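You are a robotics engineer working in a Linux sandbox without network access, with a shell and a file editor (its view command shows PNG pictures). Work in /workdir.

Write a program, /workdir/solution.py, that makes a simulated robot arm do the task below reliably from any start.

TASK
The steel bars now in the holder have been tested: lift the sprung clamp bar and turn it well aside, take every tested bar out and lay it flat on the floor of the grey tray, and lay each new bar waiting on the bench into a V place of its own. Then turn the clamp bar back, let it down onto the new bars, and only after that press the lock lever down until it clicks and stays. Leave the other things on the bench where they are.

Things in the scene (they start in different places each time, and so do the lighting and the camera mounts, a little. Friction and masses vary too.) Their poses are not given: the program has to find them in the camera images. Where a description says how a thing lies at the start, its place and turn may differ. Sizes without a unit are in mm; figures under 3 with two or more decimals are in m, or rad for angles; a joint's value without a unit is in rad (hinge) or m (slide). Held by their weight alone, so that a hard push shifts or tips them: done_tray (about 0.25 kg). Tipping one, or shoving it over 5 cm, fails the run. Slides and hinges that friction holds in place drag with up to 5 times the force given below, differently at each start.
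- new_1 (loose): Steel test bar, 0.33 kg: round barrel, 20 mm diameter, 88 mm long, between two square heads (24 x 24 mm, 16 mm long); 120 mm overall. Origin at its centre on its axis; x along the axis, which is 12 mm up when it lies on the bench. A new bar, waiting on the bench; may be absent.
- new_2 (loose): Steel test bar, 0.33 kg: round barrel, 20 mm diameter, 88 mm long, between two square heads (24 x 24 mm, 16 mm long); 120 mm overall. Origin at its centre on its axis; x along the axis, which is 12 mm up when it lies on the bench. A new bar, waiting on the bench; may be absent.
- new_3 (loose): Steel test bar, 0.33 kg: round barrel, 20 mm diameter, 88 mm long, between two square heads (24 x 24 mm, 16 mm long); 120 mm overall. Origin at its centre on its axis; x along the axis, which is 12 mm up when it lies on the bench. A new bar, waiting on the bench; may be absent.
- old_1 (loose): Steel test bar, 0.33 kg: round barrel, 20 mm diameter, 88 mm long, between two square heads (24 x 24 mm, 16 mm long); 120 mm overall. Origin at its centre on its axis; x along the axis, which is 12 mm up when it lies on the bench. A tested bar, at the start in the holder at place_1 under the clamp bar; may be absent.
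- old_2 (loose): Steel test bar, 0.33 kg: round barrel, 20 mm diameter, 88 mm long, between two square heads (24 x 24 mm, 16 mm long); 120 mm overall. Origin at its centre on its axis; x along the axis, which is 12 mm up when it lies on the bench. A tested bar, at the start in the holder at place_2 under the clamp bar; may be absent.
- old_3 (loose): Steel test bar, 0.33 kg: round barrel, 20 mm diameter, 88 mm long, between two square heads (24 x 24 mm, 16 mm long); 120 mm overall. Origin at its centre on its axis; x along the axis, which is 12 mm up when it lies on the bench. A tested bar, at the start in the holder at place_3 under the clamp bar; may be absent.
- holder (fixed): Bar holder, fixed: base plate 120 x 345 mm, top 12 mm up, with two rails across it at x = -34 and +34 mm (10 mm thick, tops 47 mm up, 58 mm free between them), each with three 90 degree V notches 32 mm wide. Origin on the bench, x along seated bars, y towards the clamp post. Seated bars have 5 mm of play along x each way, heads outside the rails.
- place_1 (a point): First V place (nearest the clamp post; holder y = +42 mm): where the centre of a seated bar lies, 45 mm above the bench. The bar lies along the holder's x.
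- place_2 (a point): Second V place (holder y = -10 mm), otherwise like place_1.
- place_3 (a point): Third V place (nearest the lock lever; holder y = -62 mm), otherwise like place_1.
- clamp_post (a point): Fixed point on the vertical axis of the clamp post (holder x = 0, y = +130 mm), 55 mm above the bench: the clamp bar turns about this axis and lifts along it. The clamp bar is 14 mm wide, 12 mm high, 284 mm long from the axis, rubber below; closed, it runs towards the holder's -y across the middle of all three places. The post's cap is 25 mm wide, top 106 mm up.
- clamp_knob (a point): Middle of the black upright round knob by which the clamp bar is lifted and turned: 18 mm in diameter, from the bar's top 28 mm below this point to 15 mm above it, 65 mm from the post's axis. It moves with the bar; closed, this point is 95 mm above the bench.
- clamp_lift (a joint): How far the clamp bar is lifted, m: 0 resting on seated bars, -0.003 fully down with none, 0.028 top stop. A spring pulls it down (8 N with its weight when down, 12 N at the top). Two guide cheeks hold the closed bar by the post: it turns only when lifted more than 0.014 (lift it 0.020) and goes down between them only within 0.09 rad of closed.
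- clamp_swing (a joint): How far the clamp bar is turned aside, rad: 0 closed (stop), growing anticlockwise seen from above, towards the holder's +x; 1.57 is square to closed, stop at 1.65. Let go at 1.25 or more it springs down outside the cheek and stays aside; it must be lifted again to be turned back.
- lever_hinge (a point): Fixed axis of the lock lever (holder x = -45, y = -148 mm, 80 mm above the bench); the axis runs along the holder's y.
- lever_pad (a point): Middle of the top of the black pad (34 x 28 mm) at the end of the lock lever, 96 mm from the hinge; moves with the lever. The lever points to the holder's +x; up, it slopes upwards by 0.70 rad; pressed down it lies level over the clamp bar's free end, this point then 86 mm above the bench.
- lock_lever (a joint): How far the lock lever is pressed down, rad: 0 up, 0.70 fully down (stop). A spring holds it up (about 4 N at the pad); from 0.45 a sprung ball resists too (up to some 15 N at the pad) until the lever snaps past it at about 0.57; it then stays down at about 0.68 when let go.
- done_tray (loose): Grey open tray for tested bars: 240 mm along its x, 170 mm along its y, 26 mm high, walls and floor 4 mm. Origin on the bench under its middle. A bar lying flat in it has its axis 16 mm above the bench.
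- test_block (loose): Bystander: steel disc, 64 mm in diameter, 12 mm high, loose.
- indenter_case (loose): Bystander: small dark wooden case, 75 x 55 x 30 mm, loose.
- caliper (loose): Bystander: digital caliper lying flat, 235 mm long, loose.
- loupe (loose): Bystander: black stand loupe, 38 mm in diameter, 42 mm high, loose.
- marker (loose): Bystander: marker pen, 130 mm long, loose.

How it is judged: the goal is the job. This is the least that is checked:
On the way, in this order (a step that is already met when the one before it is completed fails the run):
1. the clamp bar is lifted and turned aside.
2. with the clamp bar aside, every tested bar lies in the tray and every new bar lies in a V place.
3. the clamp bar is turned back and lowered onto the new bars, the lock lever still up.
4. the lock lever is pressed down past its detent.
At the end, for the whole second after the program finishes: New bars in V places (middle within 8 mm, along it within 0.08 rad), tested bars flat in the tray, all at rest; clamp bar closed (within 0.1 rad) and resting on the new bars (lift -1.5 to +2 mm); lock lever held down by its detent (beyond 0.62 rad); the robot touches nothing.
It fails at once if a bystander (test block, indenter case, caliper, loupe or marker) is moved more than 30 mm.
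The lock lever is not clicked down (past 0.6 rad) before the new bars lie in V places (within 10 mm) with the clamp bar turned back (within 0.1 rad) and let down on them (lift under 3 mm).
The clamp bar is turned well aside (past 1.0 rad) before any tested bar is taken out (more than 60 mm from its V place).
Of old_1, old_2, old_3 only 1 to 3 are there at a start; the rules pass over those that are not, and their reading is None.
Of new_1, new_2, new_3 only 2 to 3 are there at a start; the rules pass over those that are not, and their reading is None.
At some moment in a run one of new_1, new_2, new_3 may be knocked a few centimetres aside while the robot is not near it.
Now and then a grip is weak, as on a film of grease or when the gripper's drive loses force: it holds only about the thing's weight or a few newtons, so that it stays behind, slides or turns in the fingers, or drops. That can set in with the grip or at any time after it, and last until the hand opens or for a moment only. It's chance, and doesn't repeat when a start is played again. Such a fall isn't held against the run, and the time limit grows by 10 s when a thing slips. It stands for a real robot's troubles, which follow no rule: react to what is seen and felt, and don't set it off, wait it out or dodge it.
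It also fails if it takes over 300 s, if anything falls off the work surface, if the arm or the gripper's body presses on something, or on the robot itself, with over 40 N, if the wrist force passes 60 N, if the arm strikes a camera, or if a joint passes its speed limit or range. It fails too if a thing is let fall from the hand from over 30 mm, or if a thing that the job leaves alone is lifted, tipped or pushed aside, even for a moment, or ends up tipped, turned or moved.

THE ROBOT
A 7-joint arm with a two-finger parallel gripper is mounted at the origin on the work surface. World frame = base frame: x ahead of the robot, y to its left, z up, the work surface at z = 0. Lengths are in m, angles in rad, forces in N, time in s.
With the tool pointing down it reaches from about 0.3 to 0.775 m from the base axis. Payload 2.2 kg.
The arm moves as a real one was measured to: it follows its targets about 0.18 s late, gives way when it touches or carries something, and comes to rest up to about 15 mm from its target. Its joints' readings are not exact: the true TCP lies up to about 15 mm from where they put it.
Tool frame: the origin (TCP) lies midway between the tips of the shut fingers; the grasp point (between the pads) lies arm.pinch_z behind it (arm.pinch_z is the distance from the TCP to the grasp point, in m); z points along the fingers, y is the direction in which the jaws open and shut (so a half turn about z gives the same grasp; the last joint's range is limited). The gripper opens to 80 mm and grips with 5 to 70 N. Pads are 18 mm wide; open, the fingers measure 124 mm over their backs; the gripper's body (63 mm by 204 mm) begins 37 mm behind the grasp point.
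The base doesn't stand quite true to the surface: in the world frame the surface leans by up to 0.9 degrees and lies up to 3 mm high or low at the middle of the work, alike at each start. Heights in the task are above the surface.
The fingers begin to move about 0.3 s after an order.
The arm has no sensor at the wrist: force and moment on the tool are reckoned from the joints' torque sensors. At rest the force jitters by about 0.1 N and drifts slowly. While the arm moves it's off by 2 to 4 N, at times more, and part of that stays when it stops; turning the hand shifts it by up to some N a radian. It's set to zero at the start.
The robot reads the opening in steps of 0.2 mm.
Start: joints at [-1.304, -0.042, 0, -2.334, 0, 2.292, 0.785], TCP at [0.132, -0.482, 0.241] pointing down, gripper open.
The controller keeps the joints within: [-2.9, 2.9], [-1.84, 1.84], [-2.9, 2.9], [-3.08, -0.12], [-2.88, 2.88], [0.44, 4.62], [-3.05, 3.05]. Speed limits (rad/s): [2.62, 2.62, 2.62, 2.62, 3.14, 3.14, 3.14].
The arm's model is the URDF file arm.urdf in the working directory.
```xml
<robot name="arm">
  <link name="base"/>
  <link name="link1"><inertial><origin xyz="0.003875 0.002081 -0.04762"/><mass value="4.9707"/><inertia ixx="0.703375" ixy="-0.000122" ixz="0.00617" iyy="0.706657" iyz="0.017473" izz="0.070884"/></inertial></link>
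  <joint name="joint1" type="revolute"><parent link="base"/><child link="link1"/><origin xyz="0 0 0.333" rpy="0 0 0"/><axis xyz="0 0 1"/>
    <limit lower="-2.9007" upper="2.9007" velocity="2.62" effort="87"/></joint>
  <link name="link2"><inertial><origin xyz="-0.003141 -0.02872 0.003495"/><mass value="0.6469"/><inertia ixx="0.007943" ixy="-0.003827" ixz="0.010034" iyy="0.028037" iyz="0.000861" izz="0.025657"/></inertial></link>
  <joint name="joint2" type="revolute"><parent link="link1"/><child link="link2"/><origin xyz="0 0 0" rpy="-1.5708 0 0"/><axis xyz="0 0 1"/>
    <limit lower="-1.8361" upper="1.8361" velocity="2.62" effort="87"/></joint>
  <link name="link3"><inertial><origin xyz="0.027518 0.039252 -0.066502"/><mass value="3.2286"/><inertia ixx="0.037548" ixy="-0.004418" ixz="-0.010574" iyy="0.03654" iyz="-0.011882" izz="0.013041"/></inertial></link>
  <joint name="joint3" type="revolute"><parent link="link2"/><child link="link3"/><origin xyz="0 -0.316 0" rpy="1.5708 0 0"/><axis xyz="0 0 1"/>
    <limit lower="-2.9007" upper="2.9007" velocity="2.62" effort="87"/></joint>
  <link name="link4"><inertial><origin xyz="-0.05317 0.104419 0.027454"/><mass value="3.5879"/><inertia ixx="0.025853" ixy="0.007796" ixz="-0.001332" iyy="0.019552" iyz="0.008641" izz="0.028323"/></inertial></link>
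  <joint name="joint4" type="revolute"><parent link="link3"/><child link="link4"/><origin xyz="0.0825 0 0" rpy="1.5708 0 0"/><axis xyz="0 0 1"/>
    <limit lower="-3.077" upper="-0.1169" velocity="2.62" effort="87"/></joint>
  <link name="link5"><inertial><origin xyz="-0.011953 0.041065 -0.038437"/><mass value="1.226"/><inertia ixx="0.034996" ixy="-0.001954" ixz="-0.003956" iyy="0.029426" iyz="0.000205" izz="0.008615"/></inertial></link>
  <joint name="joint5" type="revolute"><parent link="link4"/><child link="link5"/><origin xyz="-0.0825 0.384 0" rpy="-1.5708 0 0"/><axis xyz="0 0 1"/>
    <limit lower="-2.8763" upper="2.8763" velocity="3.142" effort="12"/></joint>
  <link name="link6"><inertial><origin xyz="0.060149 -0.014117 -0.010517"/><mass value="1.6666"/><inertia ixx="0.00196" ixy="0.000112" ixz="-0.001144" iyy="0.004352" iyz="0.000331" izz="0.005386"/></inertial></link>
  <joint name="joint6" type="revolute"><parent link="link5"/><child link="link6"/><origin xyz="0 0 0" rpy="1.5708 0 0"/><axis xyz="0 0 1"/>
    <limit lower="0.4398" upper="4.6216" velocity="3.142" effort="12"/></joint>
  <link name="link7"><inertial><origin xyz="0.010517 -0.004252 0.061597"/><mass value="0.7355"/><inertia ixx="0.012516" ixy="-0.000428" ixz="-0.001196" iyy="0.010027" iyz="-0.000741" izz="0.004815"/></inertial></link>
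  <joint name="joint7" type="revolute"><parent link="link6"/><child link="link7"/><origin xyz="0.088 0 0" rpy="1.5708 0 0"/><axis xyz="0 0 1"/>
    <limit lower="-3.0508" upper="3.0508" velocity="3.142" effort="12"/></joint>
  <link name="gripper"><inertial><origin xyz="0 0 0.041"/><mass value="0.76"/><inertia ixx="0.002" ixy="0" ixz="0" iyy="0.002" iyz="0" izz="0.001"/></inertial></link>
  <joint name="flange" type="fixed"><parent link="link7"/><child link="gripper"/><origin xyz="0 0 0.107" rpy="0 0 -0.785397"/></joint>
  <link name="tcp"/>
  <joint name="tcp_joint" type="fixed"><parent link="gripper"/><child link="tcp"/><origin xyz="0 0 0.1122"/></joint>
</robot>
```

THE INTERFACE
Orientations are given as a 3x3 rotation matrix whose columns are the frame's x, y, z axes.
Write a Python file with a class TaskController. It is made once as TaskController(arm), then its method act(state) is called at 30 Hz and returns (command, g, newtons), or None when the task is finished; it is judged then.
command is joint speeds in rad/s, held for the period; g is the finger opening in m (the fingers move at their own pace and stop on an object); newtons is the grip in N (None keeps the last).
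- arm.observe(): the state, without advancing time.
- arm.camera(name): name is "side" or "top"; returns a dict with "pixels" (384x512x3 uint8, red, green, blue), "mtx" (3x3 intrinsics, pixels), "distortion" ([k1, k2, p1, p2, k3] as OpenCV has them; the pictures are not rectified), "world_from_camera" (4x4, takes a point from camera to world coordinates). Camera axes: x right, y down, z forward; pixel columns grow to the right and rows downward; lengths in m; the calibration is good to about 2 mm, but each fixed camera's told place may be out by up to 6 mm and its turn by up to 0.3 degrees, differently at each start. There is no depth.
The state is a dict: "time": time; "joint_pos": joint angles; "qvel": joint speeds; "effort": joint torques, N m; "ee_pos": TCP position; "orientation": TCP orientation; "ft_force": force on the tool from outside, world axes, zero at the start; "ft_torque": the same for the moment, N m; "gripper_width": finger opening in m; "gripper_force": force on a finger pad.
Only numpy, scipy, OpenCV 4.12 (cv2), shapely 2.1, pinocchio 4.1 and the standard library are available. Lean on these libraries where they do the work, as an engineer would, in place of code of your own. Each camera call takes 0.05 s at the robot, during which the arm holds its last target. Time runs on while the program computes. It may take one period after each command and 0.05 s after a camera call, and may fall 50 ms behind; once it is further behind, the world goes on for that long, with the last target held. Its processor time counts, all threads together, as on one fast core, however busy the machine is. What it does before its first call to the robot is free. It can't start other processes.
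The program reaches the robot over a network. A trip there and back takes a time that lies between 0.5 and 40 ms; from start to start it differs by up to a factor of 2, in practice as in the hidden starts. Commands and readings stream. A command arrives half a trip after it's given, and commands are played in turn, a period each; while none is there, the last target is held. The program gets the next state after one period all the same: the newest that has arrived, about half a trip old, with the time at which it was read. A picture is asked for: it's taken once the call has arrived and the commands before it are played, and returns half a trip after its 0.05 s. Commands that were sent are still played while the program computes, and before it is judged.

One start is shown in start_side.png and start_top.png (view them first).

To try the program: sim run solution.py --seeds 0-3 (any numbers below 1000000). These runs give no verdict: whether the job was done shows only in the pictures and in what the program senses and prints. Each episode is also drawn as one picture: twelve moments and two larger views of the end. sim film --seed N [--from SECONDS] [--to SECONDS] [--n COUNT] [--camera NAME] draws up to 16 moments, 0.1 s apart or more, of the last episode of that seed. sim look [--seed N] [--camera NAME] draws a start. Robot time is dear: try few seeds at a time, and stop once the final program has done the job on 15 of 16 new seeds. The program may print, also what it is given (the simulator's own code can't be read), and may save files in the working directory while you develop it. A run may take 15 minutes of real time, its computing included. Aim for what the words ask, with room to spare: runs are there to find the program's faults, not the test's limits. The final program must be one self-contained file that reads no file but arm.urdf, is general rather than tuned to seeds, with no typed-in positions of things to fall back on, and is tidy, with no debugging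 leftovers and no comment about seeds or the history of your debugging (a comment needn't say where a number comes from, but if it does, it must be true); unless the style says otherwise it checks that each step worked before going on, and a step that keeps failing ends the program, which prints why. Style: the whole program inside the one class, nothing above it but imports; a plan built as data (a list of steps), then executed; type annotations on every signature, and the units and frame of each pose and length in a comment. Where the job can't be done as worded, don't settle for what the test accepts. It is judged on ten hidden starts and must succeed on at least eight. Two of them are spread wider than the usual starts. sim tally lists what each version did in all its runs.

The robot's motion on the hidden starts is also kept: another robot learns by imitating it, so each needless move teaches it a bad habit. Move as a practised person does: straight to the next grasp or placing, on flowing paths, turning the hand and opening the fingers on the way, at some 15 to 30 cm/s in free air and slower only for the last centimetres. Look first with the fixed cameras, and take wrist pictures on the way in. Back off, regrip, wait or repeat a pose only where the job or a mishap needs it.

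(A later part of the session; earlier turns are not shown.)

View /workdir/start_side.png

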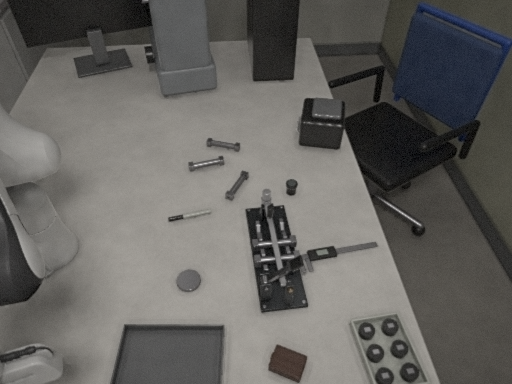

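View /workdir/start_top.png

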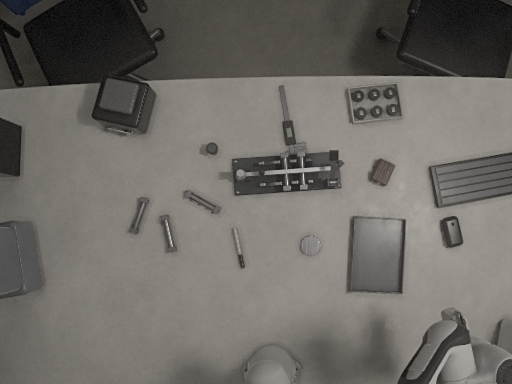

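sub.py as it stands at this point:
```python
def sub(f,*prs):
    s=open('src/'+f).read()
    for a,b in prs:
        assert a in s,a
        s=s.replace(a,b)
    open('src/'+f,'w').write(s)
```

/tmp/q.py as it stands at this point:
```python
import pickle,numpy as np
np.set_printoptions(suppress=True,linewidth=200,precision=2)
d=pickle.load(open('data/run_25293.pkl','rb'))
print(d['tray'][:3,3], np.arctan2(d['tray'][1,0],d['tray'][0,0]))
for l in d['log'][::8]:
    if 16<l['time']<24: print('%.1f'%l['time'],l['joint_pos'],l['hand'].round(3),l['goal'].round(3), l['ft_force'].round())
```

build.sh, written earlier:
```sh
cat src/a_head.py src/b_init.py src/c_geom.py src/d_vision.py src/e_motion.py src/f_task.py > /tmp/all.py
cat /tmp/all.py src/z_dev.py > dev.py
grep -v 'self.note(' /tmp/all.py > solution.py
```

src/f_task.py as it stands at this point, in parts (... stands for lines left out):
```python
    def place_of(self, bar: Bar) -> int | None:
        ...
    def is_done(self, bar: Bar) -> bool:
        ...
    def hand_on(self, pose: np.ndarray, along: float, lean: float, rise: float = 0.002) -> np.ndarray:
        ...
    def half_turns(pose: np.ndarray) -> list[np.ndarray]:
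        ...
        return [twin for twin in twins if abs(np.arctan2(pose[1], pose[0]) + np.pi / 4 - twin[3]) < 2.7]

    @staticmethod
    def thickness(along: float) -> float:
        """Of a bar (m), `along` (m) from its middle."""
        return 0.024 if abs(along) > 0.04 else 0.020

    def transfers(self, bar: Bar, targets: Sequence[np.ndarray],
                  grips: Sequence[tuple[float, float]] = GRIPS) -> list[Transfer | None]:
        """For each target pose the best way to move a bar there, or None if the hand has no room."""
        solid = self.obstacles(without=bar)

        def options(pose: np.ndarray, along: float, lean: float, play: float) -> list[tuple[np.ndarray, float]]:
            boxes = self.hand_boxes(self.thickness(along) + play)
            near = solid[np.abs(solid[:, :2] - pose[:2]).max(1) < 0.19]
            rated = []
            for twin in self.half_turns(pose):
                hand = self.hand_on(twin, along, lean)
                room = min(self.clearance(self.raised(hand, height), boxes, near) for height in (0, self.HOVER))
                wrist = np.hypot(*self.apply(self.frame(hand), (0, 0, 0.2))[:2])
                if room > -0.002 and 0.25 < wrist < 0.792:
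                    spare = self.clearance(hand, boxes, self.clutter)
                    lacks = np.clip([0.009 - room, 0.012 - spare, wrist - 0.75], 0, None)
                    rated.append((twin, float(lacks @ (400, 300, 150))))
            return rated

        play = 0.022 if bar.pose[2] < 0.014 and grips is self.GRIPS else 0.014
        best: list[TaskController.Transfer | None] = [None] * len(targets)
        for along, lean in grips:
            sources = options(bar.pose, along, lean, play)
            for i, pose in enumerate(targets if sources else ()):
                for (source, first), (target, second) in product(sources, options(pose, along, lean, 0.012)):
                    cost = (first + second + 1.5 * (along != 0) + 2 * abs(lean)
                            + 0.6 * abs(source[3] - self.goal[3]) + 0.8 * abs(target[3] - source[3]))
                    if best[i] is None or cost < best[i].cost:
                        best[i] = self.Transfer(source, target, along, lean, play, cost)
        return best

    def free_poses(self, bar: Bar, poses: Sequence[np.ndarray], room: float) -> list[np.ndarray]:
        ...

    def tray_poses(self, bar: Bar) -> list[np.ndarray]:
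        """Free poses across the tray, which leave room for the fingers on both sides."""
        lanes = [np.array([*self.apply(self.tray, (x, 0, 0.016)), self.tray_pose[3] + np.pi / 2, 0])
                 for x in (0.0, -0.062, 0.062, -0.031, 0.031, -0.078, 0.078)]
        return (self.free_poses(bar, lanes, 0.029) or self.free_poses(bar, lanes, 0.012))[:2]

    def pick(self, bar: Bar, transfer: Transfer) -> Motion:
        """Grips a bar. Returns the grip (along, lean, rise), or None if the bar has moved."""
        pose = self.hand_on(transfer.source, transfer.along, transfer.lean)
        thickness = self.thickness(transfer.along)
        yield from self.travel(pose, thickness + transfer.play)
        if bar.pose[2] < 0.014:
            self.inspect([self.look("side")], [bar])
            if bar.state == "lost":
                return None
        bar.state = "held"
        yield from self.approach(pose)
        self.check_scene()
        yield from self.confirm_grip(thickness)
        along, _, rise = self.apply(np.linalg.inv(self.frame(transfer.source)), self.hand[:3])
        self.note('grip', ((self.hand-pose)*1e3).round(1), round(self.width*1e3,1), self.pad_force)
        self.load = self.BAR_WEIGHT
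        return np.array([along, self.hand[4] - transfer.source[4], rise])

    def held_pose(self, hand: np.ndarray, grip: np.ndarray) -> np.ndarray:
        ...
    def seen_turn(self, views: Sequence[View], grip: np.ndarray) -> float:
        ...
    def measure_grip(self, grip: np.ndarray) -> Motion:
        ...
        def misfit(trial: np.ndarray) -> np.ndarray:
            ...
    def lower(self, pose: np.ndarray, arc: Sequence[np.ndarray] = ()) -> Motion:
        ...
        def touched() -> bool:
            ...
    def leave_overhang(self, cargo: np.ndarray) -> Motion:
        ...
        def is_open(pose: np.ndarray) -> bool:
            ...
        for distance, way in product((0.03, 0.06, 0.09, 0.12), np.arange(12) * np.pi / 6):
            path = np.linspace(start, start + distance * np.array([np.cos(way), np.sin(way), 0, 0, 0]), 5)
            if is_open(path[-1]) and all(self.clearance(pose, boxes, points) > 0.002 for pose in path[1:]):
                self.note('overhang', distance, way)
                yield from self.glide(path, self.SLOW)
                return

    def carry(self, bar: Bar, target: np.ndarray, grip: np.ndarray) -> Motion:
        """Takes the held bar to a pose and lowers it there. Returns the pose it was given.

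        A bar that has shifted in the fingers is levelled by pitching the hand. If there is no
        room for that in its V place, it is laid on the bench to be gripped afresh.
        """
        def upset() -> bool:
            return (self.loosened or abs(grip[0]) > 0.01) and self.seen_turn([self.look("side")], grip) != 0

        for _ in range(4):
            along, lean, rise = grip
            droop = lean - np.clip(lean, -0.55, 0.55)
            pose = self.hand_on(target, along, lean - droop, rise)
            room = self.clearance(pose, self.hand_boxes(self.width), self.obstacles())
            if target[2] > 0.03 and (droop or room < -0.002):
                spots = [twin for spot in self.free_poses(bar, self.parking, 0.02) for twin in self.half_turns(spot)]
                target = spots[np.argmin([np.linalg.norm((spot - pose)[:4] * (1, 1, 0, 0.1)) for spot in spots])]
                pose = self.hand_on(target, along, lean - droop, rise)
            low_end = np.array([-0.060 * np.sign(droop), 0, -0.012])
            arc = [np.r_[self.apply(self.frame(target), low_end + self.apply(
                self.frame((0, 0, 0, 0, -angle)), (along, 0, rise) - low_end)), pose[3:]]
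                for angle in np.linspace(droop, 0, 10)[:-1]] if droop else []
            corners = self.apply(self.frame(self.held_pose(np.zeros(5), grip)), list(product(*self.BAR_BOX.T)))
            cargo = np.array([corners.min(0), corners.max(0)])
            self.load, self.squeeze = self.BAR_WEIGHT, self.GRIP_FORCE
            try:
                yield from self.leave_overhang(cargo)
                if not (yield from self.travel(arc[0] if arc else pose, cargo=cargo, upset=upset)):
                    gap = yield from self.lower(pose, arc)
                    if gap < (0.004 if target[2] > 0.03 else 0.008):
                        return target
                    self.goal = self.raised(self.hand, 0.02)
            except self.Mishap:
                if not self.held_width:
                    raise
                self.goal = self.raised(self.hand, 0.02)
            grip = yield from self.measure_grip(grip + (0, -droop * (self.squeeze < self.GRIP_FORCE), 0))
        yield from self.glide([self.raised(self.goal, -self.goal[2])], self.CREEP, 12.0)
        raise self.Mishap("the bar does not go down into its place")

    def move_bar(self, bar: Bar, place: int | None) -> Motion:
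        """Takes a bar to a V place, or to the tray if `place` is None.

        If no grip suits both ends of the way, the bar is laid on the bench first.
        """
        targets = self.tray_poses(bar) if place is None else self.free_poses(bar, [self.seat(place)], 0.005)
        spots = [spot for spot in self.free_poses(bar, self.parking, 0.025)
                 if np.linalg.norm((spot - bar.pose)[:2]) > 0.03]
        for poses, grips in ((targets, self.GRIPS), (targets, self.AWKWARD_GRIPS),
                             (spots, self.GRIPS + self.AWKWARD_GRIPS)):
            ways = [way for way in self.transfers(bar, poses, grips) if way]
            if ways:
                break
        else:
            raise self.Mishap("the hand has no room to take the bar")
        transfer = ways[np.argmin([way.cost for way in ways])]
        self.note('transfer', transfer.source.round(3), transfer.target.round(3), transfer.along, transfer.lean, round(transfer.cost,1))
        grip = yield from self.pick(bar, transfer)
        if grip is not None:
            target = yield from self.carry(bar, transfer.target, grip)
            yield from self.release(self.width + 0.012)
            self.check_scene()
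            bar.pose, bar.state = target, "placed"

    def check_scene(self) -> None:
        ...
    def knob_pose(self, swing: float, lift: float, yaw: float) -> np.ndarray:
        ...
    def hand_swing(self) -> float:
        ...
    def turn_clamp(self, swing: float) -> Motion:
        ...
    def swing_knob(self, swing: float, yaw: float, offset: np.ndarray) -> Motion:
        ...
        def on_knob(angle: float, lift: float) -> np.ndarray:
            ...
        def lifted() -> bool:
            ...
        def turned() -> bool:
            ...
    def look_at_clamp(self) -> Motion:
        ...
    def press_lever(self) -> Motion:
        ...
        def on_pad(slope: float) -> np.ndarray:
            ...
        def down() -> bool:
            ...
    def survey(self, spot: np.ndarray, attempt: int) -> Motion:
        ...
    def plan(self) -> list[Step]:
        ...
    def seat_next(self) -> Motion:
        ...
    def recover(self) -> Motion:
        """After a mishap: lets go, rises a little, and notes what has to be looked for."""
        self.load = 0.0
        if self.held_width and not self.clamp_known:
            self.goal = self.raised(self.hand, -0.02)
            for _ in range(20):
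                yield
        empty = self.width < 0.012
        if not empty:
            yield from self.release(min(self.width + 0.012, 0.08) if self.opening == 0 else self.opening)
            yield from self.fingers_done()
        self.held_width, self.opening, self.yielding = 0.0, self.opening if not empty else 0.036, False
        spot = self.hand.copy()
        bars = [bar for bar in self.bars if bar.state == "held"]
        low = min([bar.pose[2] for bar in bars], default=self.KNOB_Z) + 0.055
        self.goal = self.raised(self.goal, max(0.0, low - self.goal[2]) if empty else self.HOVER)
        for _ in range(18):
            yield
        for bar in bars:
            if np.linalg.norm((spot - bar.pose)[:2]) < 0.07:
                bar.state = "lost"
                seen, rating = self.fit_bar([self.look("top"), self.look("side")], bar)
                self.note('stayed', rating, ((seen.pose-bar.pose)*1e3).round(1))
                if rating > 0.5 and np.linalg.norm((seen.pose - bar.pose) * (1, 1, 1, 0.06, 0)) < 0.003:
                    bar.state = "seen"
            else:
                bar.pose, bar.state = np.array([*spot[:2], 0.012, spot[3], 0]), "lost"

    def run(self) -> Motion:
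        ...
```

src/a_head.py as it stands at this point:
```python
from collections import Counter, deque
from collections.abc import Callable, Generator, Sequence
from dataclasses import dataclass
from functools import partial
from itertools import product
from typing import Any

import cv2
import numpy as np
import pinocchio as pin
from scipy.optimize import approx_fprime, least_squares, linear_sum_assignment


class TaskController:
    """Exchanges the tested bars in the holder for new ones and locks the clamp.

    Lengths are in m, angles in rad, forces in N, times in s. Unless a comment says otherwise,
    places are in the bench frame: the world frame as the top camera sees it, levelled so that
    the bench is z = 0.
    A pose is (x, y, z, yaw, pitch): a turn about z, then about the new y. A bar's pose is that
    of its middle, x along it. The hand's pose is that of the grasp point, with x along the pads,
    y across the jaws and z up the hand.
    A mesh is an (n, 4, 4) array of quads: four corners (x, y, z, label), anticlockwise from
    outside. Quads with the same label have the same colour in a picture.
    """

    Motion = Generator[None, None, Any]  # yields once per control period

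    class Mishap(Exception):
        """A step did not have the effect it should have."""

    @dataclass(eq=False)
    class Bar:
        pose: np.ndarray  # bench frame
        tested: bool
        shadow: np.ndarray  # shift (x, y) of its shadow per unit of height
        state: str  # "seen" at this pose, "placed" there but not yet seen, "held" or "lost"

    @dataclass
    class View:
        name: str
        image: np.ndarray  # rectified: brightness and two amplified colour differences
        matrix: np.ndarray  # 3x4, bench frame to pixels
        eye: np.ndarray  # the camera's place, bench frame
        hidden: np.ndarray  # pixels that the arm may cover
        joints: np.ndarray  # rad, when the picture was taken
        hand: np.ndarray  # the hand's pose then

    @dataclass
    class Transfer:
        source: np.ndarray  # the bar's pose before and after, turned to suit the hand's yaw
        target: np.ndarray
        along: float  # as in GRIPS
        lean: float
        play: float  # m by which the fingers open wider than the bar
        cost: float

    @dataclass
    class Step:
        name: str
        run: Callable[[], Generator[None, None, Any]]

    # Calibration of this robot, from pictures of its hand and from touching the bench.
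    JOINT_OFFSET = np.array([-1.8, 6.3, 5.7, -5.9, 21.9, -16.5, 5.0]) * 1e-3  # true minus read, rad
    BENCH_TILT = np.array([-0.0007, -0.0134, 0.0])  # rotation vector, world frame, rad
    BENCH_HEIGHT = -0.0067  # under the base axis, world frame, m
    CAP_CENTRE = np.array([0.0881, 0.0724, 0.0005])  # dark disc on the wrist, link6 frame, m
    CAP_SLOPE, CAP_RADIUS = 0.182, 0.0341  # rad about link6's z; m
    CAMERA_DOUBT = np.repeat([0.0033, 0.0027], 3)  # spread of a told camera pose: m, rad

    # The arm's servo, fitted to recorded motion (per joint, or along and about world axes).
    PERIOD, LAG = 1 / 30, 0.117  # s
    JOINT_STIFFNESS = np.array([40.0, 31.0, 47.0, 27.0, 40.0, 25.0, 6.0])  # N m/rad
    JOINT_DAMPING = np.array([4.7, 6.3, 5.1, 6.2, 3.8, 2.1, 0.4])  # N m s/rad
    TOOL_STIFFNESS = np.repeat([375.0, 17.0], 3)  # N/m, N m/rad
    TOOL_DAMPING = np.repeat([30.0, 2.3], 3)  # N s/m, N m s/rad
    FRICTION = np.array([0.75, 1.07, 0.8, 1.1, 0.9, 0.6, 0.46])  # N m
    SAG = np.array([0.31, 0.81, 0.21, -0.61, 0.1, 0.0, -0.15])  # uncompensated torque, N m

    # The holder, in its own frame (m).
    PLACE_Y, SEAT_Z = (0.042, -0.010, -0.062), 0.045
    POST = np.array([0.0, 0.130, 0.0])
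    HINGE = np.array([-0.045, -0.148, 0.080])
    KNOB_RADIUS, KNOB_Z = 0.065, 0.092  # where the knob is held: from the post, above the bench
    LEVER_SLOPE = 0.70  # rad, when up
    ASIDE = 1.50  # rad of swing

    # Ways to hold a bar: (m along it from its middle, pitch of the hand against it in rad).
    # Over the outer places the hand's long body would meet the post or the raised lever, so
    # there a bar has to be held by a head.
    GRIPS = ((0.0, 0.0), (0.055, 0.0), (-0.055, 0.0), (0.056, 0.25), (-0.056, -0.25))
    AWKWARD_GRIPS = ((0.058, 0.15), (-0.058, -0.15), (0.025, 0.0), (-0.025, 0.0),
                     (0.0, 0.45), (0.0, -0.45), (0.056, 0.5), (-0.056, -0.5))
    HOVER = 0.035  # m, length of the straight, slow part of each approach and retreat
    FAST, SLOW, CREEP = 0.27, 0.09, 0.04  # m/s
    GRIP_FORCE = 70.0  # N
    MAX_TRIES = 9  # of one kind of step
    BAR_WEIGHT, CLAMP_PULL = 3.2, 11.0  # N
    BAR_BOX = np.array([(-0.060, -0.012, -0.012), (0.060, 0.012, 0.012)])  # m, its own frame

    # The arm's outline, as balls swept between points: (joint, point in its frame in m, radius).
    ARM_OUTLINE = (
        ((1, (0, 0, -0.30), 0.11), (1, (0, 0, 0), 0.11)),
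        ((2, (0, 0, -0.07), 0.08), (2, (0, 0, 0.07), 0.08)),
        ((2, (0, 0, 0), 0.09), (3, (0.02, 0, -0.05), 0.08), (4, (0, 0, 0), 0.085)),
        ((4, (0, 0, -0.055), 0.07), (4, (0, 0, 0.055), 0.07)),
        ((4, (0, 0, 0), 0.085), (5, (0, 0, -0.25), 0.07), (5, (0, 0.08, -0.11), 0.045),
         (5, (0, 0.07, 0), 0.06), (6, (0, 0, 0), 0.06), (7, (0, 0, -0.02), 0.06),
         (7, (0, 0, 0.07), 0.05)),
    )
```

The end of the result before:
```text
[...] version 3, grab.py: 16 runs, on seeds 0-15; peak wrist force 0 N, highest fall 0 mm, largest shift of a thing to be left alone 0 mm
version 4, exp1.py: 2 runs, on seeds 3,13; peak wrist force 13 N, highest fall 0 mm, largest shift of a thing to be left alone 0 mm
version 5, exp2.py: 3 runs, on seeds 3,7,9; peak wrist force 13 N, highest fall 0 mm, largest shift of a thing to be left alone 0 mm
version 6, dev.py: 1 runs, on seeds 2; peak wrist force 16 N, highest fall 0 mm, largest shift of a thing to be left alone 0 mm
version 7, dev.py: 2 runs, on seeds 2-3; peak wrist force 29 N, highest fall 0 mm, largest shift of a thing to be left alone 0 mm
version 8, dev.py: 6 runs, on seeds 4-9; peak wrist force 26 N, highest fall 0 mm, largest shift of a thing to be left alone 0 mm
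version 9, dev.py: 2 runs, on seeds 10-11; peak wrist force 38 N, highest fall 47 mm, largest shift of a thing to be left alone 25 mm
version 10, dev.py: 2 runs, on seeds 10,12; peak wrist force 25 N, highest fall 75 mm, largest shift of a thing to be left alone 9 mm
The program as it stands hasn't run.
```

```bash
cd /workdir && cat > /tmp/e.py <<'E'
from sub import sub
s=open('src/f_task.py').read()
a=s.index("    def transfers(self"); b=s.index("    def pick(self")
s=s[:a]+'''    def strain(self, hand: np.ndarray) -> float:
        """How far (rad) a leaning hand pose twists the forearm; infinite if the last joint runs out."""
        if abs(hand[4]) < 0.1:
            return 0.0
        bearing = np.arctan2(hand[1], hand[0])
        joints = np.array([bearing, 0.3, 0, -2.2, 0, 2.5, bearing + np.pi / 4 - hand[3]])
        for share in np.linspace(0, 1, 4):
            joints = self.solve(hand * (1, 1, 1, 1, share), joints)
        return abs(joints[4]) if abs(joints[6]) < 2.85 else np.inf

    def holds(self, pose: np.ndarray, grip: Sequence[float], opening: float,
              solid: np.ndarray) -> list[tuple[np.ndarray, float]]:
        """Those twins of a bar's pose at which the hand has room for a grip, each with a cost.

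        `grip` is as for hand_on(), `opening` in m; `solid` are the points to keep clear of.
        """
        boxes = self.hand_boxes(opening)
        near = solid[np.abs(solid[:, :2] - pose[:2]).max(1) < 0.19]
        rated = []
        for twin in self.half_turns(pose):
            hand = self.hand_on(twin, *grip)
            room = min(self.clearance(self.raised(hand, height), boxes, near) for height in (0, self.HOVER))
            wrist = np.hypot(*self.apply(self.frame(hand), (0, 0, 0.2))[:2])
            if room > -0.002 and 0.25 < wrist < 0.792:
                spare = self.clearance(hand, boxes, self.clutter)
                lacks = [0.009 - room, 0.012 - spare, wrist - 0.75, self.strain(hand) - 0.7]
                rated.append((twin, float(np.clip(lacks, 0, None) @ (400, 300, 150, 3))))
        return [(twin, cost) for twin, cost in rated if cost < np.inf]

    def transfers(self, bar: Bar, targets: Sequence[np.ndarray],
                  grips: Sequence[tuple[float, float]] = GRIPS) -> list[Transfer | None]:
        """For each target pose the best way to move a bar there, or None if the hand has no room."""
        solid = self.obstacles(without=bar)
        play = 0.022 if bar.pose[2] < 0.014 and grips is self.GRIPS else 0.014
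        best: list[TaskController.Transfer | None] = [None] * len(targets)
        for along, lean in grips:
            sources = self.holds(bar.pose, (along, lean), self.thickness(along) + play, solid)
            for i, pose in enumerate(targets if sources else ()):
                ends = self.holds(pose, (along, lean), self.thickness(along) + 0.012, solid)
                for (source, first), (target, second) in product(sources, ends):
                    cost = (first + second + 1.5 * (along != 0) + 2 * abs(lean)
                            + 0.6 * abs(source[3] - self.goal[3]) + 0.8 * abs(target[3] - source[3]))
                    if best[i] is None or cost < best[i].cost:
                        best[i] = self.Transfer(source, target, along, lean, play, cost)
        return best

    def free_poses(self, bar: Bar, poses: Sequence[np.ndarray], room: float) -> list[np.ndarray]:
        """Those poses at which a bar would lie `room` (m) clear of the others, the clearest first."""
        others = np.vstack([np.empty((0, 3)), *[self.apply(self.frame(other.pose), self.bar_cloud)
                                                for other in self.bars if other is not bar]])
        rooms = np.array([self.clearance(pose, self.BAR_BOX[None], others) for pose in poses])
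        return [poses[i] for i in np.argsort(-rooms, kind="stable") if rooms[i] > room]

    def destinations(self, bar: Bar, place: int | None) -> list[list[np.ndarray]]:
        """Free poses for a bar in a V place, or in the tray if `place` is None.

        They come in groups from the best to the last resort, which is the bench.
        """
        bench = self.free_poses(bar, self.parking, 0.025)
        if place is not None:
            return [self.free_poses(bar, [self.seat(place)], 0.005), bench]
        poses = [np.array([*self.apply(self.tray, (x, y, 0.016)), self.tray_pose[3] + yaw, 0])
                 for x, y, yaw in self.TRAY_SPOTS]
        return [self.free_poses(bar, poses[:5], 0.029)[:2], self.free_poses(bar, poses, 0.004)[:8], bench]

'''+s[b:]
a=s.index("    def carry(self"); b=s.index("            low_end =")
s=s[:a]+'''    def landing(self, groups: Sequence[Sequence[np.ndarray]], grip: np.ndarray) -> np.ndarray | None:
        """The handiest pose to lay the held bar at, from the first group that the grip can serve."""
        solid = self.obstacles()
        for poses in groups:
            rated = [(cost + np.linalg.norm((twin - self.goal)[:4] * (8, 8, 0, 0.8)), *twin) for pose in poses
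                     for twin, cost in self.holds(pose, grip, self.width + 0.012, solid)]
            if rated:
                return np.array(min(rated)[1:])
        return None

    def carry(self, bar: Bar, place: int | None, target: np.ndarray, grip: np.ndarray) -> Motion:
        """Takes the held bar to a pose and lowers it there. Returns the pose it was given.

        A bar that has shifted in the fingers is levelled by pitching the hand. If there is no
        room for that at its destination, it is laid on the bench to be gripped afresh.
        """
        def upset() -> bool:
            return (self.loosened or abs(grip[0]) > 0.01) and self.seen_turn([self.look("side")], grip) != 0

        for attempt in range(4):
            along, lean, rise = grip
            droop = lean - np.clip(lean, -0.55, 0.55)
            if attempt:
                groups = self.destinations(bar, place)[int(place is not None and droop != 0):]
                better = self.landing(groups, grip - (0, droop, 0))
                target = target if better is None else better
            pose = self.hand_on(target, along, lean - droop, rise)
'''+s[b:]
a=s.index("        targets = self.tray_poses(bar) if"); b=s.index("        transfer = ways[")
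s=s[:a]+'''        *groups, bench = self.destinations(bar, place)
        bench = [spot for spot in bench if np.linalg.norm((spot - bar.pose)[:2]) > 0.03]
        for poses, grips in product([*groups, bench], (self.GRIPS, self.AWKWARD_GRIPS)):
            ways = [way for way in self.transfers(bar, poses, grips) if way]
            if ways:
                break
        else:
            bar.state = "lost"  # to be measured again, and tried after the others
            self.bars.sort(key=lambda other: other is bar)
            raise self.Mishap("the hand has no room to take the bar")
'''+s[b:]
s=s.replace("self.carry(bar, transfer.target, grip)","self.carry(bar, place, transfer.target, grip)")
s=s.replace("""        self.goal = self.raised(self.goal, max(0.0, low - self.goal[2]) if empty else self.HOVER)
""","""        self.goal = self.raised(self.goal, max(0.0, low - self.goal[2]) if empty else self.HOVER * (spot[2] < 0.15))
""")
open('src/f_task.py','w').write(s)
sub('a_head.py',("    HOVER = 0.035","""    # Where a bar may be laid in the tray, the best first: (x, y in m, yaw in rad), tray frame.
    TRAY_SPOTS = (*product((0.0, -0.062, 0.062, -0.031, 0.031, -0.083, 0.083), (0.0,), (np.pi / 2,)),
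                  *product((0.0, -0.035, 0.035, -0.07, 0.07), (0.0,), (1.15, 2.0)),
                  *product((-0.04, 0.04), (-0.047, 0.0, 0.047), (0.0,)))
    HOVER = 0.035"""))
E
PYTHONPATH=. python /tmp/e.py && sh build.sh && cat inject.txt && sim run dev.py --seeds 12 | cut -c1-170
```

```text
{1:(.3,'drop',.3),3:(.7,'weak',.5),4:(1.3,'weak',2.),6:(1.5,'drop',.15),8:(.8,'weak',.9)}
seed 12: ran (118.88 s, 12.74 s of it while the program computed)
  peaks (forces smoothed over 0.04 s; joint_speed as a share of its limit): {'wrist_N': 14.85, 'joint_speed': 0.88}
  printed:
    5.0 cap [0.621 0.065 0.41 ] [ 0.4 -3.2] [ 0.4 -3.2]
    INJECT drop 6.5 [ 0.62   0.067  0.094 -1.708  0.001]
    6.85 WEAK 2
    At 7.3 s, trying to turn the clamp bar aside: it slipped out of the fingers.
    7.32 weak ends 0
    8.5 clamp seen 0.019999999999999997
    13.9 transfer [0.616 0.043 0.045] [ 0.375 -0.391  0.016] -0.055 0.0 4.6
    INJECT weak 17.0 [ 0.555  0.035  0.126 -0.175  0.002]
    17.07 WEAK 5
    17.57 weak ends 68
    17.7 turn 1 [-0.054 -0.     0.003] [   0.   41.  -42. -243. -348. -336. -517. -691. -549. -448.]
    18.2 turn 2 [-0.054 -0.     0.003] [   0.  -58. -156. -261. -340. -462. -572. -440. -251. -166.]
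    18.2 measured [-0.041 -0.865  0.006]
    21.5 cap [ 0.341 -0.211  0.264] [-0.1 -4.6] [-0.3 -1.4]
    21.6 inspect 2 False seen [0.45  0.448 0.012 0.884 0.   ] [11.1  1.8  0.  30.5  0. ] 0.1
    21.6 search [0.519 0.456 0.012 1.309 0.   ] [0.521 0.454 0.012 0.877 0.   ] 0.74
    21.6 transfer [ 0.612 -0.009  0.045] [ 0.313 -0.398  0.016] 0.0 0.0 1.7
    25.3 inspect 2 True placed [ 0.375 -0.391  0.016 -1.472 -0.   ] [ 6.4 -5.2  0.  80.2  0. ] 0.1
    25.3 search [ 0.398 -0.404  0.012  2.094  0.   ] [ 0.402 -0.399  0.016  2.111  0.   ] 0.76
    INJECT weak 27.0 [ 0.524 -0.12   0.181 -0.517  0.006]
    27.00 WEAK 5
    29.02 weak ends 70
    29.6 cap [ 0.312 -0.401  0.303] [ 0.6 -5.7] [ 0.4 -2.1]
    29.7 transfer [ 0.601 -0.06   0.045] [ 0.457 -0.383  0.016] 0.056 0.25 10.6
    33.6 inspect 2 True placed [ 0.313 -0.398  0.016 -1.472 -0.   ] [0.5 3.  0.  3.7 0. ] 0.83
    37.8 transfer [0.614 0.255 0.012] [ 0.61  -0.008  0.045] 0.0 0.0 0.9
    42.0 inspect 2 True placed [ 0.457 -0.383  0.016  1.67   0.   ] [ 5.2 -2.8  0.   4.7  0. ] 0.78
    INJECT drop 43.7 [ 0.61   0.061  0.144  2.845 -0.   ]
    44.04 WEAK 7
    At 44.4 s, trying to seat a new bar: it slipped out of the fingers.
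    44.38 weak ends 13
    48.0 search [ 0.603 -0.009  0.012  3.011  0.   ] [ 0.6   -0.01   0.051  3.012  0.033] 0.47
    48.0 search [ 0.572 -0.062  0.012  1.44   0.   ] [ 0.556 -0.066  0.043  1.454 -0.199] 0.28
    48.0 transfer [ 0.6   -0.01   0.051] [ 0.61  -0.008  0.045] 0.0 0.0 0.0
    52.0 grip [-1.1  2.4  0.4  1.7 -2.4] 18.5 69.99898597598076
    54.2 lower False [ 0.2 -0.9  4.6 -2.7  1.5] [-4.4  0.3 11.8] -2.9
    55.1 measured [ 0.001 -0.002  0.002]
    54.99 WEAK 15
    55.23 weak ends 70
    57.5 lower False [ 0.3 -0.9  5.  -2.7  0.5] [-4.8  0.4 10.7] -4.8
    58.4 measured [ 0.    -0.012  0.002]
    58.23 WEAK 15
    58.47 weak ends 70
    60.7 lower False [ 0.4 -0.9  5.  -2.1  1.2] [-4.3 -0.8 10.5] -5.0
    61.6 measured [ 0.001 -0.004  0.001]
    61.47 WEAK 15
    61.71 weak ends 70
    63.9 lower False [ 0.2 -0.9  6.3 -2.   1. ] [-4.3 -0.4  9.7] -4.6
    64.8 measured [ 0.    -0.006  0.001]
    At 66.0 s, trying to seat a new bar: the hand met something.
    67.1 stayed 0.3631258468868037 [9.4 2.8 0.  4.1 0. ]
    70.3 search [ 0.616 -0.011  0.012  3.011  0.   ] [ 0.61  -0.013  0.049  3.006  0.005] 0.46
    70.3 search [ 0.533 -0.056  0.012  1.309  0.   ] [ 0.552 -0.063  0.019  1.458  0.01 ] 0.37
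    70.3 search [ 0.588 -0.006  0.012  0.262  0.   ] [ 0.609 -0.009  0.05  -0.117  0.036] 0.44
    70.3 transfer [0.521 0.454 0.012] [0.617 0.043 0.045] -0.055 0.0 4.4
    INJECT weak 76.8 [0.494 0.368 0.1   0.753 0.   ]
    76.85 WEAK 5
    At 77.8 s, trying to seat a new bar: it slipped out of the fingers.
    77.78 weak ends 0
    81.8 search [0.528 0.067 0.012 1.571 0.   ] [0.53  0.066 0.012 1.615 0.   ] 0.51
    At 81.8 s, trying to seat a new bar: the hand has no room to take the bar.
    87.6 search [0.528 0.065 0.012 1.44  0.   ] [0.53  0.066 0.012 1.615 0.   ] 0.52
    At 87.6 s, trying to seat a new bar: the hand has no room to take the bar.
    93.6 search [0.528 0.065 0.012 1.44  0.   ] [0.53  0.066 0.012 1.613 0.   ] 0.5
    At 93.6 s, trying to seat a new bar: the hand has no room to take the bar.
    100.2 search [0.528 0.065 0.012 1.44  0.   ] [0.53  0.066 0.012 1.61  0.   ] 0.51
    At 100.2 s, trying to seat a new bar: the hand has no room to take the bar.
    105.0 search [0.525 0.064 0.012 1.571 0.   ] [0.53  0.066 0.012 1.615 0.   ] 0.5
    At 105.0 s, trying to seat a new bar: the hand has no room to take the bar.
    110.9 search [0.528 0.065 0.012 1.44  0.   ] [0.53  0.066 0.012 1.612 0.   ] 0.51
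    At 110.9 s, trying to seat a new bar: the hand has no room to take the bar.
    116.4 search [0.528 0.065 0.012 1.44  0.   ] [0.53  0.066 0.012 1.613 0.   ] 0.53
    Stopped: cannot seat a new bar: the hand has no room to take the bar.
    run_25293
seed 12 drawn, picture: /workdir/pics/film_52_12.png
1 run
```

View /workdir/pics/film_52_12.png

```bash
cd /workdir && cat > /tmp/q.py <<'E'
import pickle,numpy as np
np.set_printoptions(suppress=True,linewidth=200,precision=3)
d=pickle.load(open('data/run_25293.pkl','rb'))
print(d['holder'][:3,3], np.arctan2(d['holder'][1,0],d['holder'][0,0]))
for l in d['log'][::6]:
    if 18<l['time']<22.5 or 43<l['time']<45 or 76<l['time']<78.5: print('%.1f'%l['time'],l['joint_pos'].round(2),l['hand'].round(3),l['goal'].round(3), l['ft_force'].round(), round(l['gripper_width']*1e3,1))
E
python /tmp/q.py; cat sh.py
```

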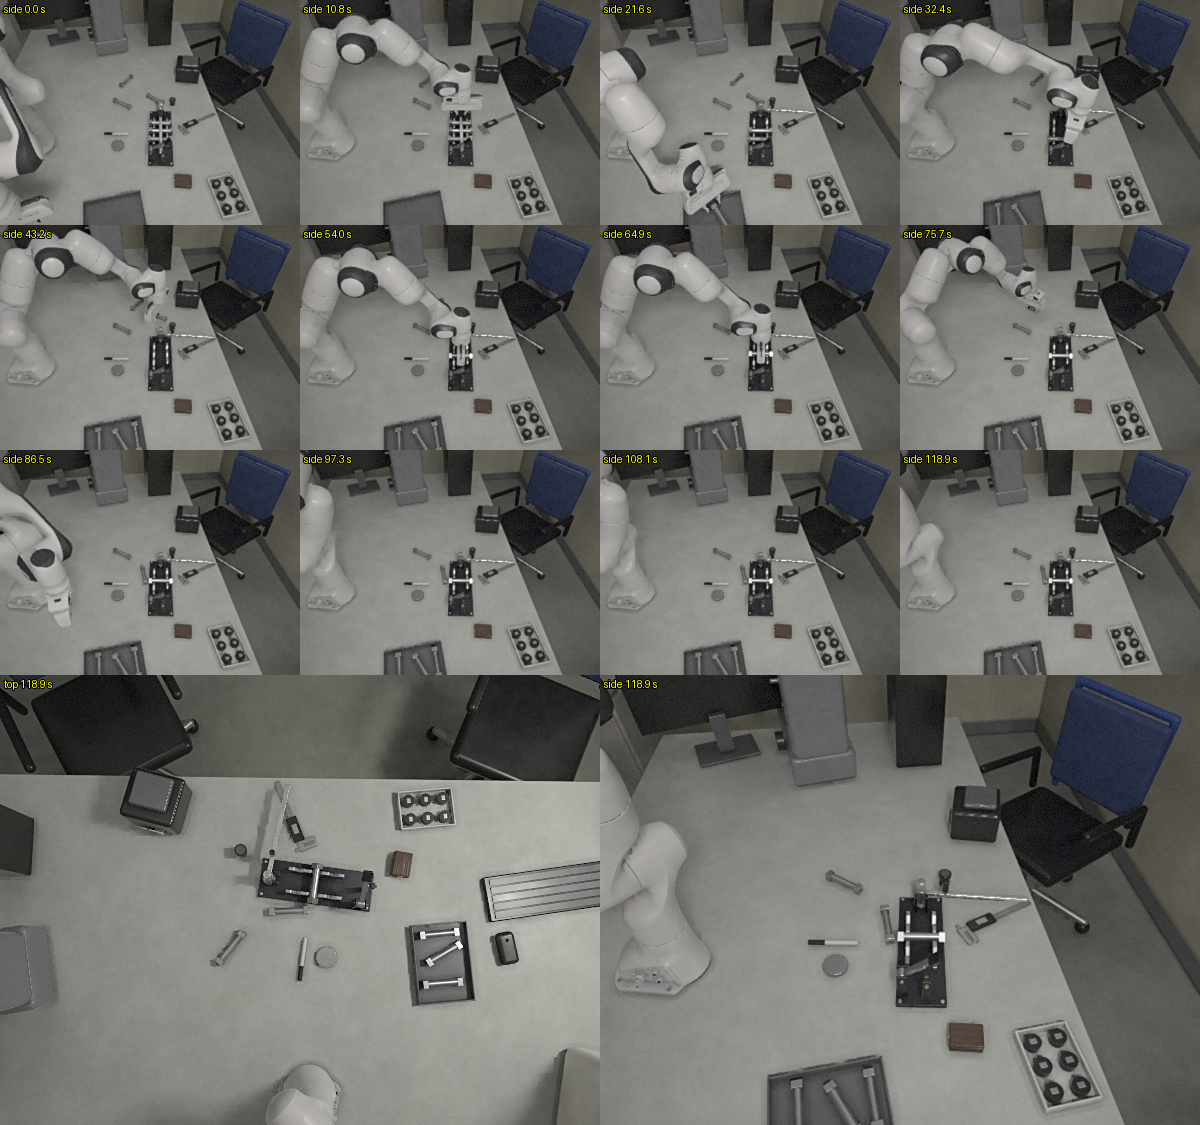

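```text
[0.611 0.001 0.   ] -0.13122186310170564
18.3 [-0.3   0.05 -0.01 -2.44 -0.02  2.53  1.27] [ 0.466 -0.144  0.175 -0.8    0.001] [ 0.462 -0.151  0.174 -0.827 -0.021] [-1.  1. -3.] 23.9
18.5 [-0.31  0.05 -0.01 -2.44 -0.02  2.54  1.27] [ 0.465 -0.146  0.175 -0.804 -0.001] [ 0.442 -0.189  0.166 -0.965 -0.134] [-1.  1. -3.] 23.9
18.7 [-0.35  0.04 -0.01 -2.49 -0.07  2.63  1.36] [ 0.455 -0.166  0.17  -0.885 -0.067] [ 0.423 -0.227  0.157 -1.094 -0.24 ] [-0.  2. -3.] 23.9
19.0 [-0.48  0.03 -0.01 -2.58 -0.32  2.81  1.62] [ 0.426 -0.214  0.16  -1.048 -0.201] [ 0.405 -0.265  0.145 -1.223 -0.346] [-2. -1. -4.] 23.9
19.2 [-0.56  0.05 -0.01 -2.59 -0.59  2.88  1.89] [ 0.415 -0.24   0.155 -1.139 -0.285] [ 0.388 -0.304  0.13  -1.345 -0.446] [-1.  2. -3.] 23.9
19.4 [-0.67  0.11 -0.01 -2.54 -1.05  2.91  2.34] [ 0.398 -0.281  0.142 -1.261 -0.398] [ 0.374 -0.344  0.106 -1.448 -0.53 ] [-1.  1. -3.] 23.9
19.6 [-0.76  0.2  -0.01 -2.46 -1.4   2.89  2.71] [ 0.381 -0.324  0.121 -1.379 -0.486] [ 0.372 -0.361  0.081 -1.472 -0.55 ] [-2.  1. -3.] 23.9
19.8 [-0.8   0.31 -0.01 -2.37 -1.61  2.84  2.94] [ 0.373 -0.356  0.094 -1.439 -0.547] [ 0.372 -0.361  0.069 -1.472 -0.55 ] [-3.  2.  2.] 23.9
20.0 [-0.81  0.34 -0.   -2.33 -1.68  2.83  2.96] [ 0.377 -0.366  0.09  -1.397 -0.573] [ 0.372 -0.361  0.058 -1.472 -0.55 ] [-4.  2.  5.] 23.9
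20.2 [-0.81  0.37  0.   -2.33 -1.72  2.83  2.97] [ 0.374 -0.361  0.075 -1.343 -0.559] [ 0.371 -0.356  0.04  -1.472 -0.55 ] [0. 2. 1.] 24.5
20.4 [-0.82  0.43  0.01 -2.3  -1.77  2.83  2.97] [ 0.373 -0.358  0.053 -1.276 -0.542] [ 0.371 -0.351  0.027 -1.472 -0.55 ] [-1.  1.  1.] 24.0
20.6 [-0.83  0.47  0.03 -2.28 -1.83  2.8   2.97] [ 0.372 -0.356  0.037 -1.2   -0.54 ] [ 0.371 -0.351  0.023 -1.472 -0.55 ] [-3.  2. -1.] 23.9
20.8 [-0.84  0.48  0.04 -2.28 -1.86  2.79  2.97] [ 0.371 -0.354  0.032 -1.173 -0.537] [ 0.371 -0.351  0.019 -1.472 -0.55 ] [-1. -1. -1.] 23.9
21.0 [-0.84  0.51  0.05 -2.27 -1.87  2.79  2.97] [ 0.37  -0.352  0.023 -1.152 -0.528] [ 0.371 -0.351  0.019 -1.472 -0.55 ] [-5.  3. 13.] 23.9
21.2 [-0.84  0.51  0.05 -2.27 -1.88  2.79  2.97] [ 0.371 -0.352  0.023 -1.148 -0.529] [ 0.371 -0.352  0.023 -1.148 -0.53 ] [-2. -0.  2.] 23.9
21.4 [-0.86  0.51  0.07 -2.27 -1.95  2.8   2.97] [ 0.371 -0.353  0.023 -1.079 -0.53 ] [ 0.371 -0.352  0.023 -1.148 -0.53 ] [-2. -0. -0.] 23.9
22.1 [-1.02  0.54  0.17 -2.22 -2.28  2.92  2.97] [ 0.375 -0.351  0.023 -0.832 -0.509] [ 0.371 -0.352  0.045 -1.148 -0.53 ] [-2. -1.  0.] 35.8
22.3 [-0.97  0.51  0.13 -2.24 -2.19  2.91  2.97] [ 0.375 -0.352  0.029 -0.894 -0.514] [ 0.373 -0.336  0.078 -1.124 -0.517] [-2.  0. -2.] 35.8
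43.0 [ 0.36  0.57 -0.   -1.82 -0.03  2.43 -1.3 ] [0.612 0.229 0.115 2.447 0.002] [ 0.611  0.157  0.149  2.613 -0.   ] [ 0.  2. -3.] 18.8
43.2 [ 0.29  0.48 -0.   -1.89 -0.03  2.41 -1.47] [0.612 0.184 0.141 2.547 0.002] [ 0.611  0.107  0.152  2.734 -0.   ] [-1.  1. -3.] 18.8
43.4 [ 0.22  0.43 -0.   -1.94 -0.03  2.41 -1.66] [ 0.61   0.136  0.15   2.664 -0.002] [ 0.61   0.057  0.143  2.854 -0.   ] [-1.  1. -2.] 18.8
43.6 [ 0.14  0.41 -0.   -1.98 -0.03  2.43 -1.86] [ 0.61   0.086  0.149  2.786 -0.001] [ 0.609  0.011  0.12   2.964 -0.   ] [-1.  2. -2.] 18.8
43.8 [ 0.06  0.42 -0.   -2.   -0.03  2.47 -2.06] [ 0.609  0.037  0.136  2.901 -0.001] [ 0.609 -0.008  0.078  3.01  -0.   ] [ 0.  1. -1.] 18.8
44.0 [-0.    0.48 -0.   -2.01 -0.03  2.53 -2.21] [ 0.608 -0.     0.104  2.987 -0.   ] [ 0.609 -0.008  0.06   3.01  -0.   ] [-1. -0. -3.] 18.8
44.2 [-0.02  0.55 -0.   -1.99 -0.03  2.59 -2.24] [ 0.61  -0.008  0.073  3.009  0.003] [ 0.609 -0.008  0.048  3.01  -0.   ] [-1.  3. -1.] 22.0
44.4 [-0.02  0.57 -0.01 -1.99 -0.02  2.61 -2.25] [ 0.611 -0.01   0.063  3.007  0.005] [ 0.609 -0.008  0.067  3.01  -0.   ] [-6.  3. 16.] 4.9
44.6 [-0.02  0.57 -0.01 -1.98 -0.02  2.61 -2.25] [ 0.612 -0.01   0.064  3.007  0.007] [ 0.609 -0.008  0.067  3.01  -0.   ] [-3.  1.  7.] 0.5
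44.8 [-0.02  0.57 -0.01 -1.99 -0.02  2.6  -2.25] [ 0.61  -0.009  0.064  3.007  0.003] [ 0.609 -0.008  0.067  3.01  -0.   ] [0. 0. 1.] 8.9
76.1 [ 0.7   0.74 -0.01 -1.85 -0.03  2.63  0.61] [ 0.486  0.412  0.012  0.878 -0.001] [0.486 0.412 0.032 0.877 0.   ] [-1.  0. -1.] 23.5
76.3 [ 0.7   0.74 -0.01 -1.85 -0.03  2.62  0.61] [ 0.486  0.412  0.016  0.878 -0.   ] [ 0.487  0.407  0.065  0.863 -0.   ] [-1. -0. -5.] 23.5
76.5 [ 0.7   0.68 -0.01 -1.87 -0.03  2.59  0.62] [0.486 0.411 0.039 0.876 0.002] [ 0.494  0.371  0.098  0.764 -0.   ] [ 2.  1. -5.] 23.5
76.7 [ 0.68  0.58 -0.01 -1.93 -0.03  2.54  0.65] [0.488 0.396 0.079 0.826 0.001] [ 0.504  0.326  0.119  0.638 -0.   ] [ 0.  2. -4.] 23.5
76.9 [ 0.62  0.48 -0.01 -2.01 -0.03  2.53  0.69] [ 0.498  0.352  0.108  0.711 -0.002] [ 0.514  0.279  0.133  0.507 -0.   ] [ 0.  0. -2.] 24.0
77.1 [ 0.54  0.41 -0.01 -2.08 -0.03  2.53  0.75] [ 0.509  0.306  0.124  0.582 -0.003] [ 0.524  0.231  0.143  0.373 -0.   ] [-1. -1. -4.] 23.9
77.3 [ 0.45  0.33 -0.01 -2.15 -0.03  2.52  0.81] [0.517 0.25  0.137 0.434 0.001] [ 0.534  0.183  0.148  0.238 -0.001] [ 0. -1. -3.] 23.9
77.5 [ 0.39  0.31 -0.01 -2.17 -0.03  2.52  0.86] [ 0.528  0.218  0.145  0.322 -0.006] [ 0.544  0.135  0.146  0.104 -0.001] [ 1.  2. -3.] 23.5
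77.8 [ 0.3   0.29 -0.01 -2.19 -0.03  2.52  0.9 ] [ 0.539  0.164  0.146  0.183 -0.001] [ 0.554  0.088  0.134 -0.027 -0.001] [ 0. -1. -0.] 18.7
78.0 [ 0.21  0.29 -0.01 -2.19 -0.03  2.53  0.93] [ 0.551  0.116  0.147  0.057 -0.007] [ 0.541  0.154  0.146  0.16  -0.   ] [ 0. -4.  1.] 0.5
78.2 [ 0.25  0.29 -0.   -2.19 -0.03  2.53  0.92] [ 0.545  0.141  0.146  0.117 -0.007] [ 0.541  0.154  0.146  0.16  -0.   ] [-1. -1. -1.] 3.1
78.3 [ 0.29  0.29 -0.01 -2.19 -0.03  2.53  0.91] [ 0.539  0.161  0.146  0.169 -0.003] [ 0.541  0.154  0.181  0.16  -0.   ] [-1.  1. -0.] 21.4
import os; os.environ['OMP_NUM_THREADS']='1'
import pickle,numpy as np,cv2,sys
from dev import Base
from tv import A
def setup(f):
    d=pickle.load(open(f,'rb')); S=d['shots']
    c=Base(A(dict(state=S[0]['state'],top=S[0]['shot'],side=S[1]['shot']))); c.note=lambda *a:None; c.find_scene(); return c,d
def view(c,s,st='state'):
    c.arm=A({'state':s[st],s['name']:s['shot']}); c.shift=s['shift']; c.goal=s['hand']; c.swing=s['swing']
    for b,(p,t) in zip(c.bars,s['bars']): b.pose,b.state=p,t
    return c.look(s['name'])
if __name__=='__main__':
    c,d=setup(sys.argv[1]); ims=[]
    for s in d['shots']:
        if not float(sys.argv[2])<=s['state']['time']<=float(sys.argv[3]): continue
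        if len(sys.argv)>4 and (s['name']!='side' or abs(s['state']['qvel']).max()<.1): continue
        v=view(c,s); u=c.project(v,c.hand[:3]); k=3
        im=cv2.cvtColor(cv2.resize(cv2.getRectSubPix(v.image[...,0].copy(),(130,130),u),None,fx=k,fy=k,interpolation=cv2.INTER_CUBIC).clip(0,255).astype(np.uint8),cv2.COLOR_GRAY2BGR)
        h=cv2.resize(cv2.getRectSubPix(v.hidden*255,(130,130),u),None,fx=k,fy=k)>127
        cv2.drawContours(im,cv2.findContours(h.astype(np.uint8),1,1)[0],-1,(0,255,0))
        for st,col in(('before',(255,0,0)),('state',(0,0,255))):
            c.read(s[st]); P=c.apply(c.frame(c.hand),[(x,0,0) for x in(-.11,-.06,0,.06,.11)])
            for p in P: cv2.circle(im,((c.project(v,p)-u)*k+194.5).astype(int),2,col,-1)
        cv2.putText(im,'%.1f %s %.3f'%(s['state']['time'],s['name'],s['state']['time']-s['before']['time']),(4,14),0,.5,(0,255,255)); ims.append(im)
    ims+=[ims[0]*0]*(-len(ims)%5); cv2.imwrite('z.png',np.vstack([np.hstack(ims[i:i+5]) for i in range(0,len(ims),5)]))
```

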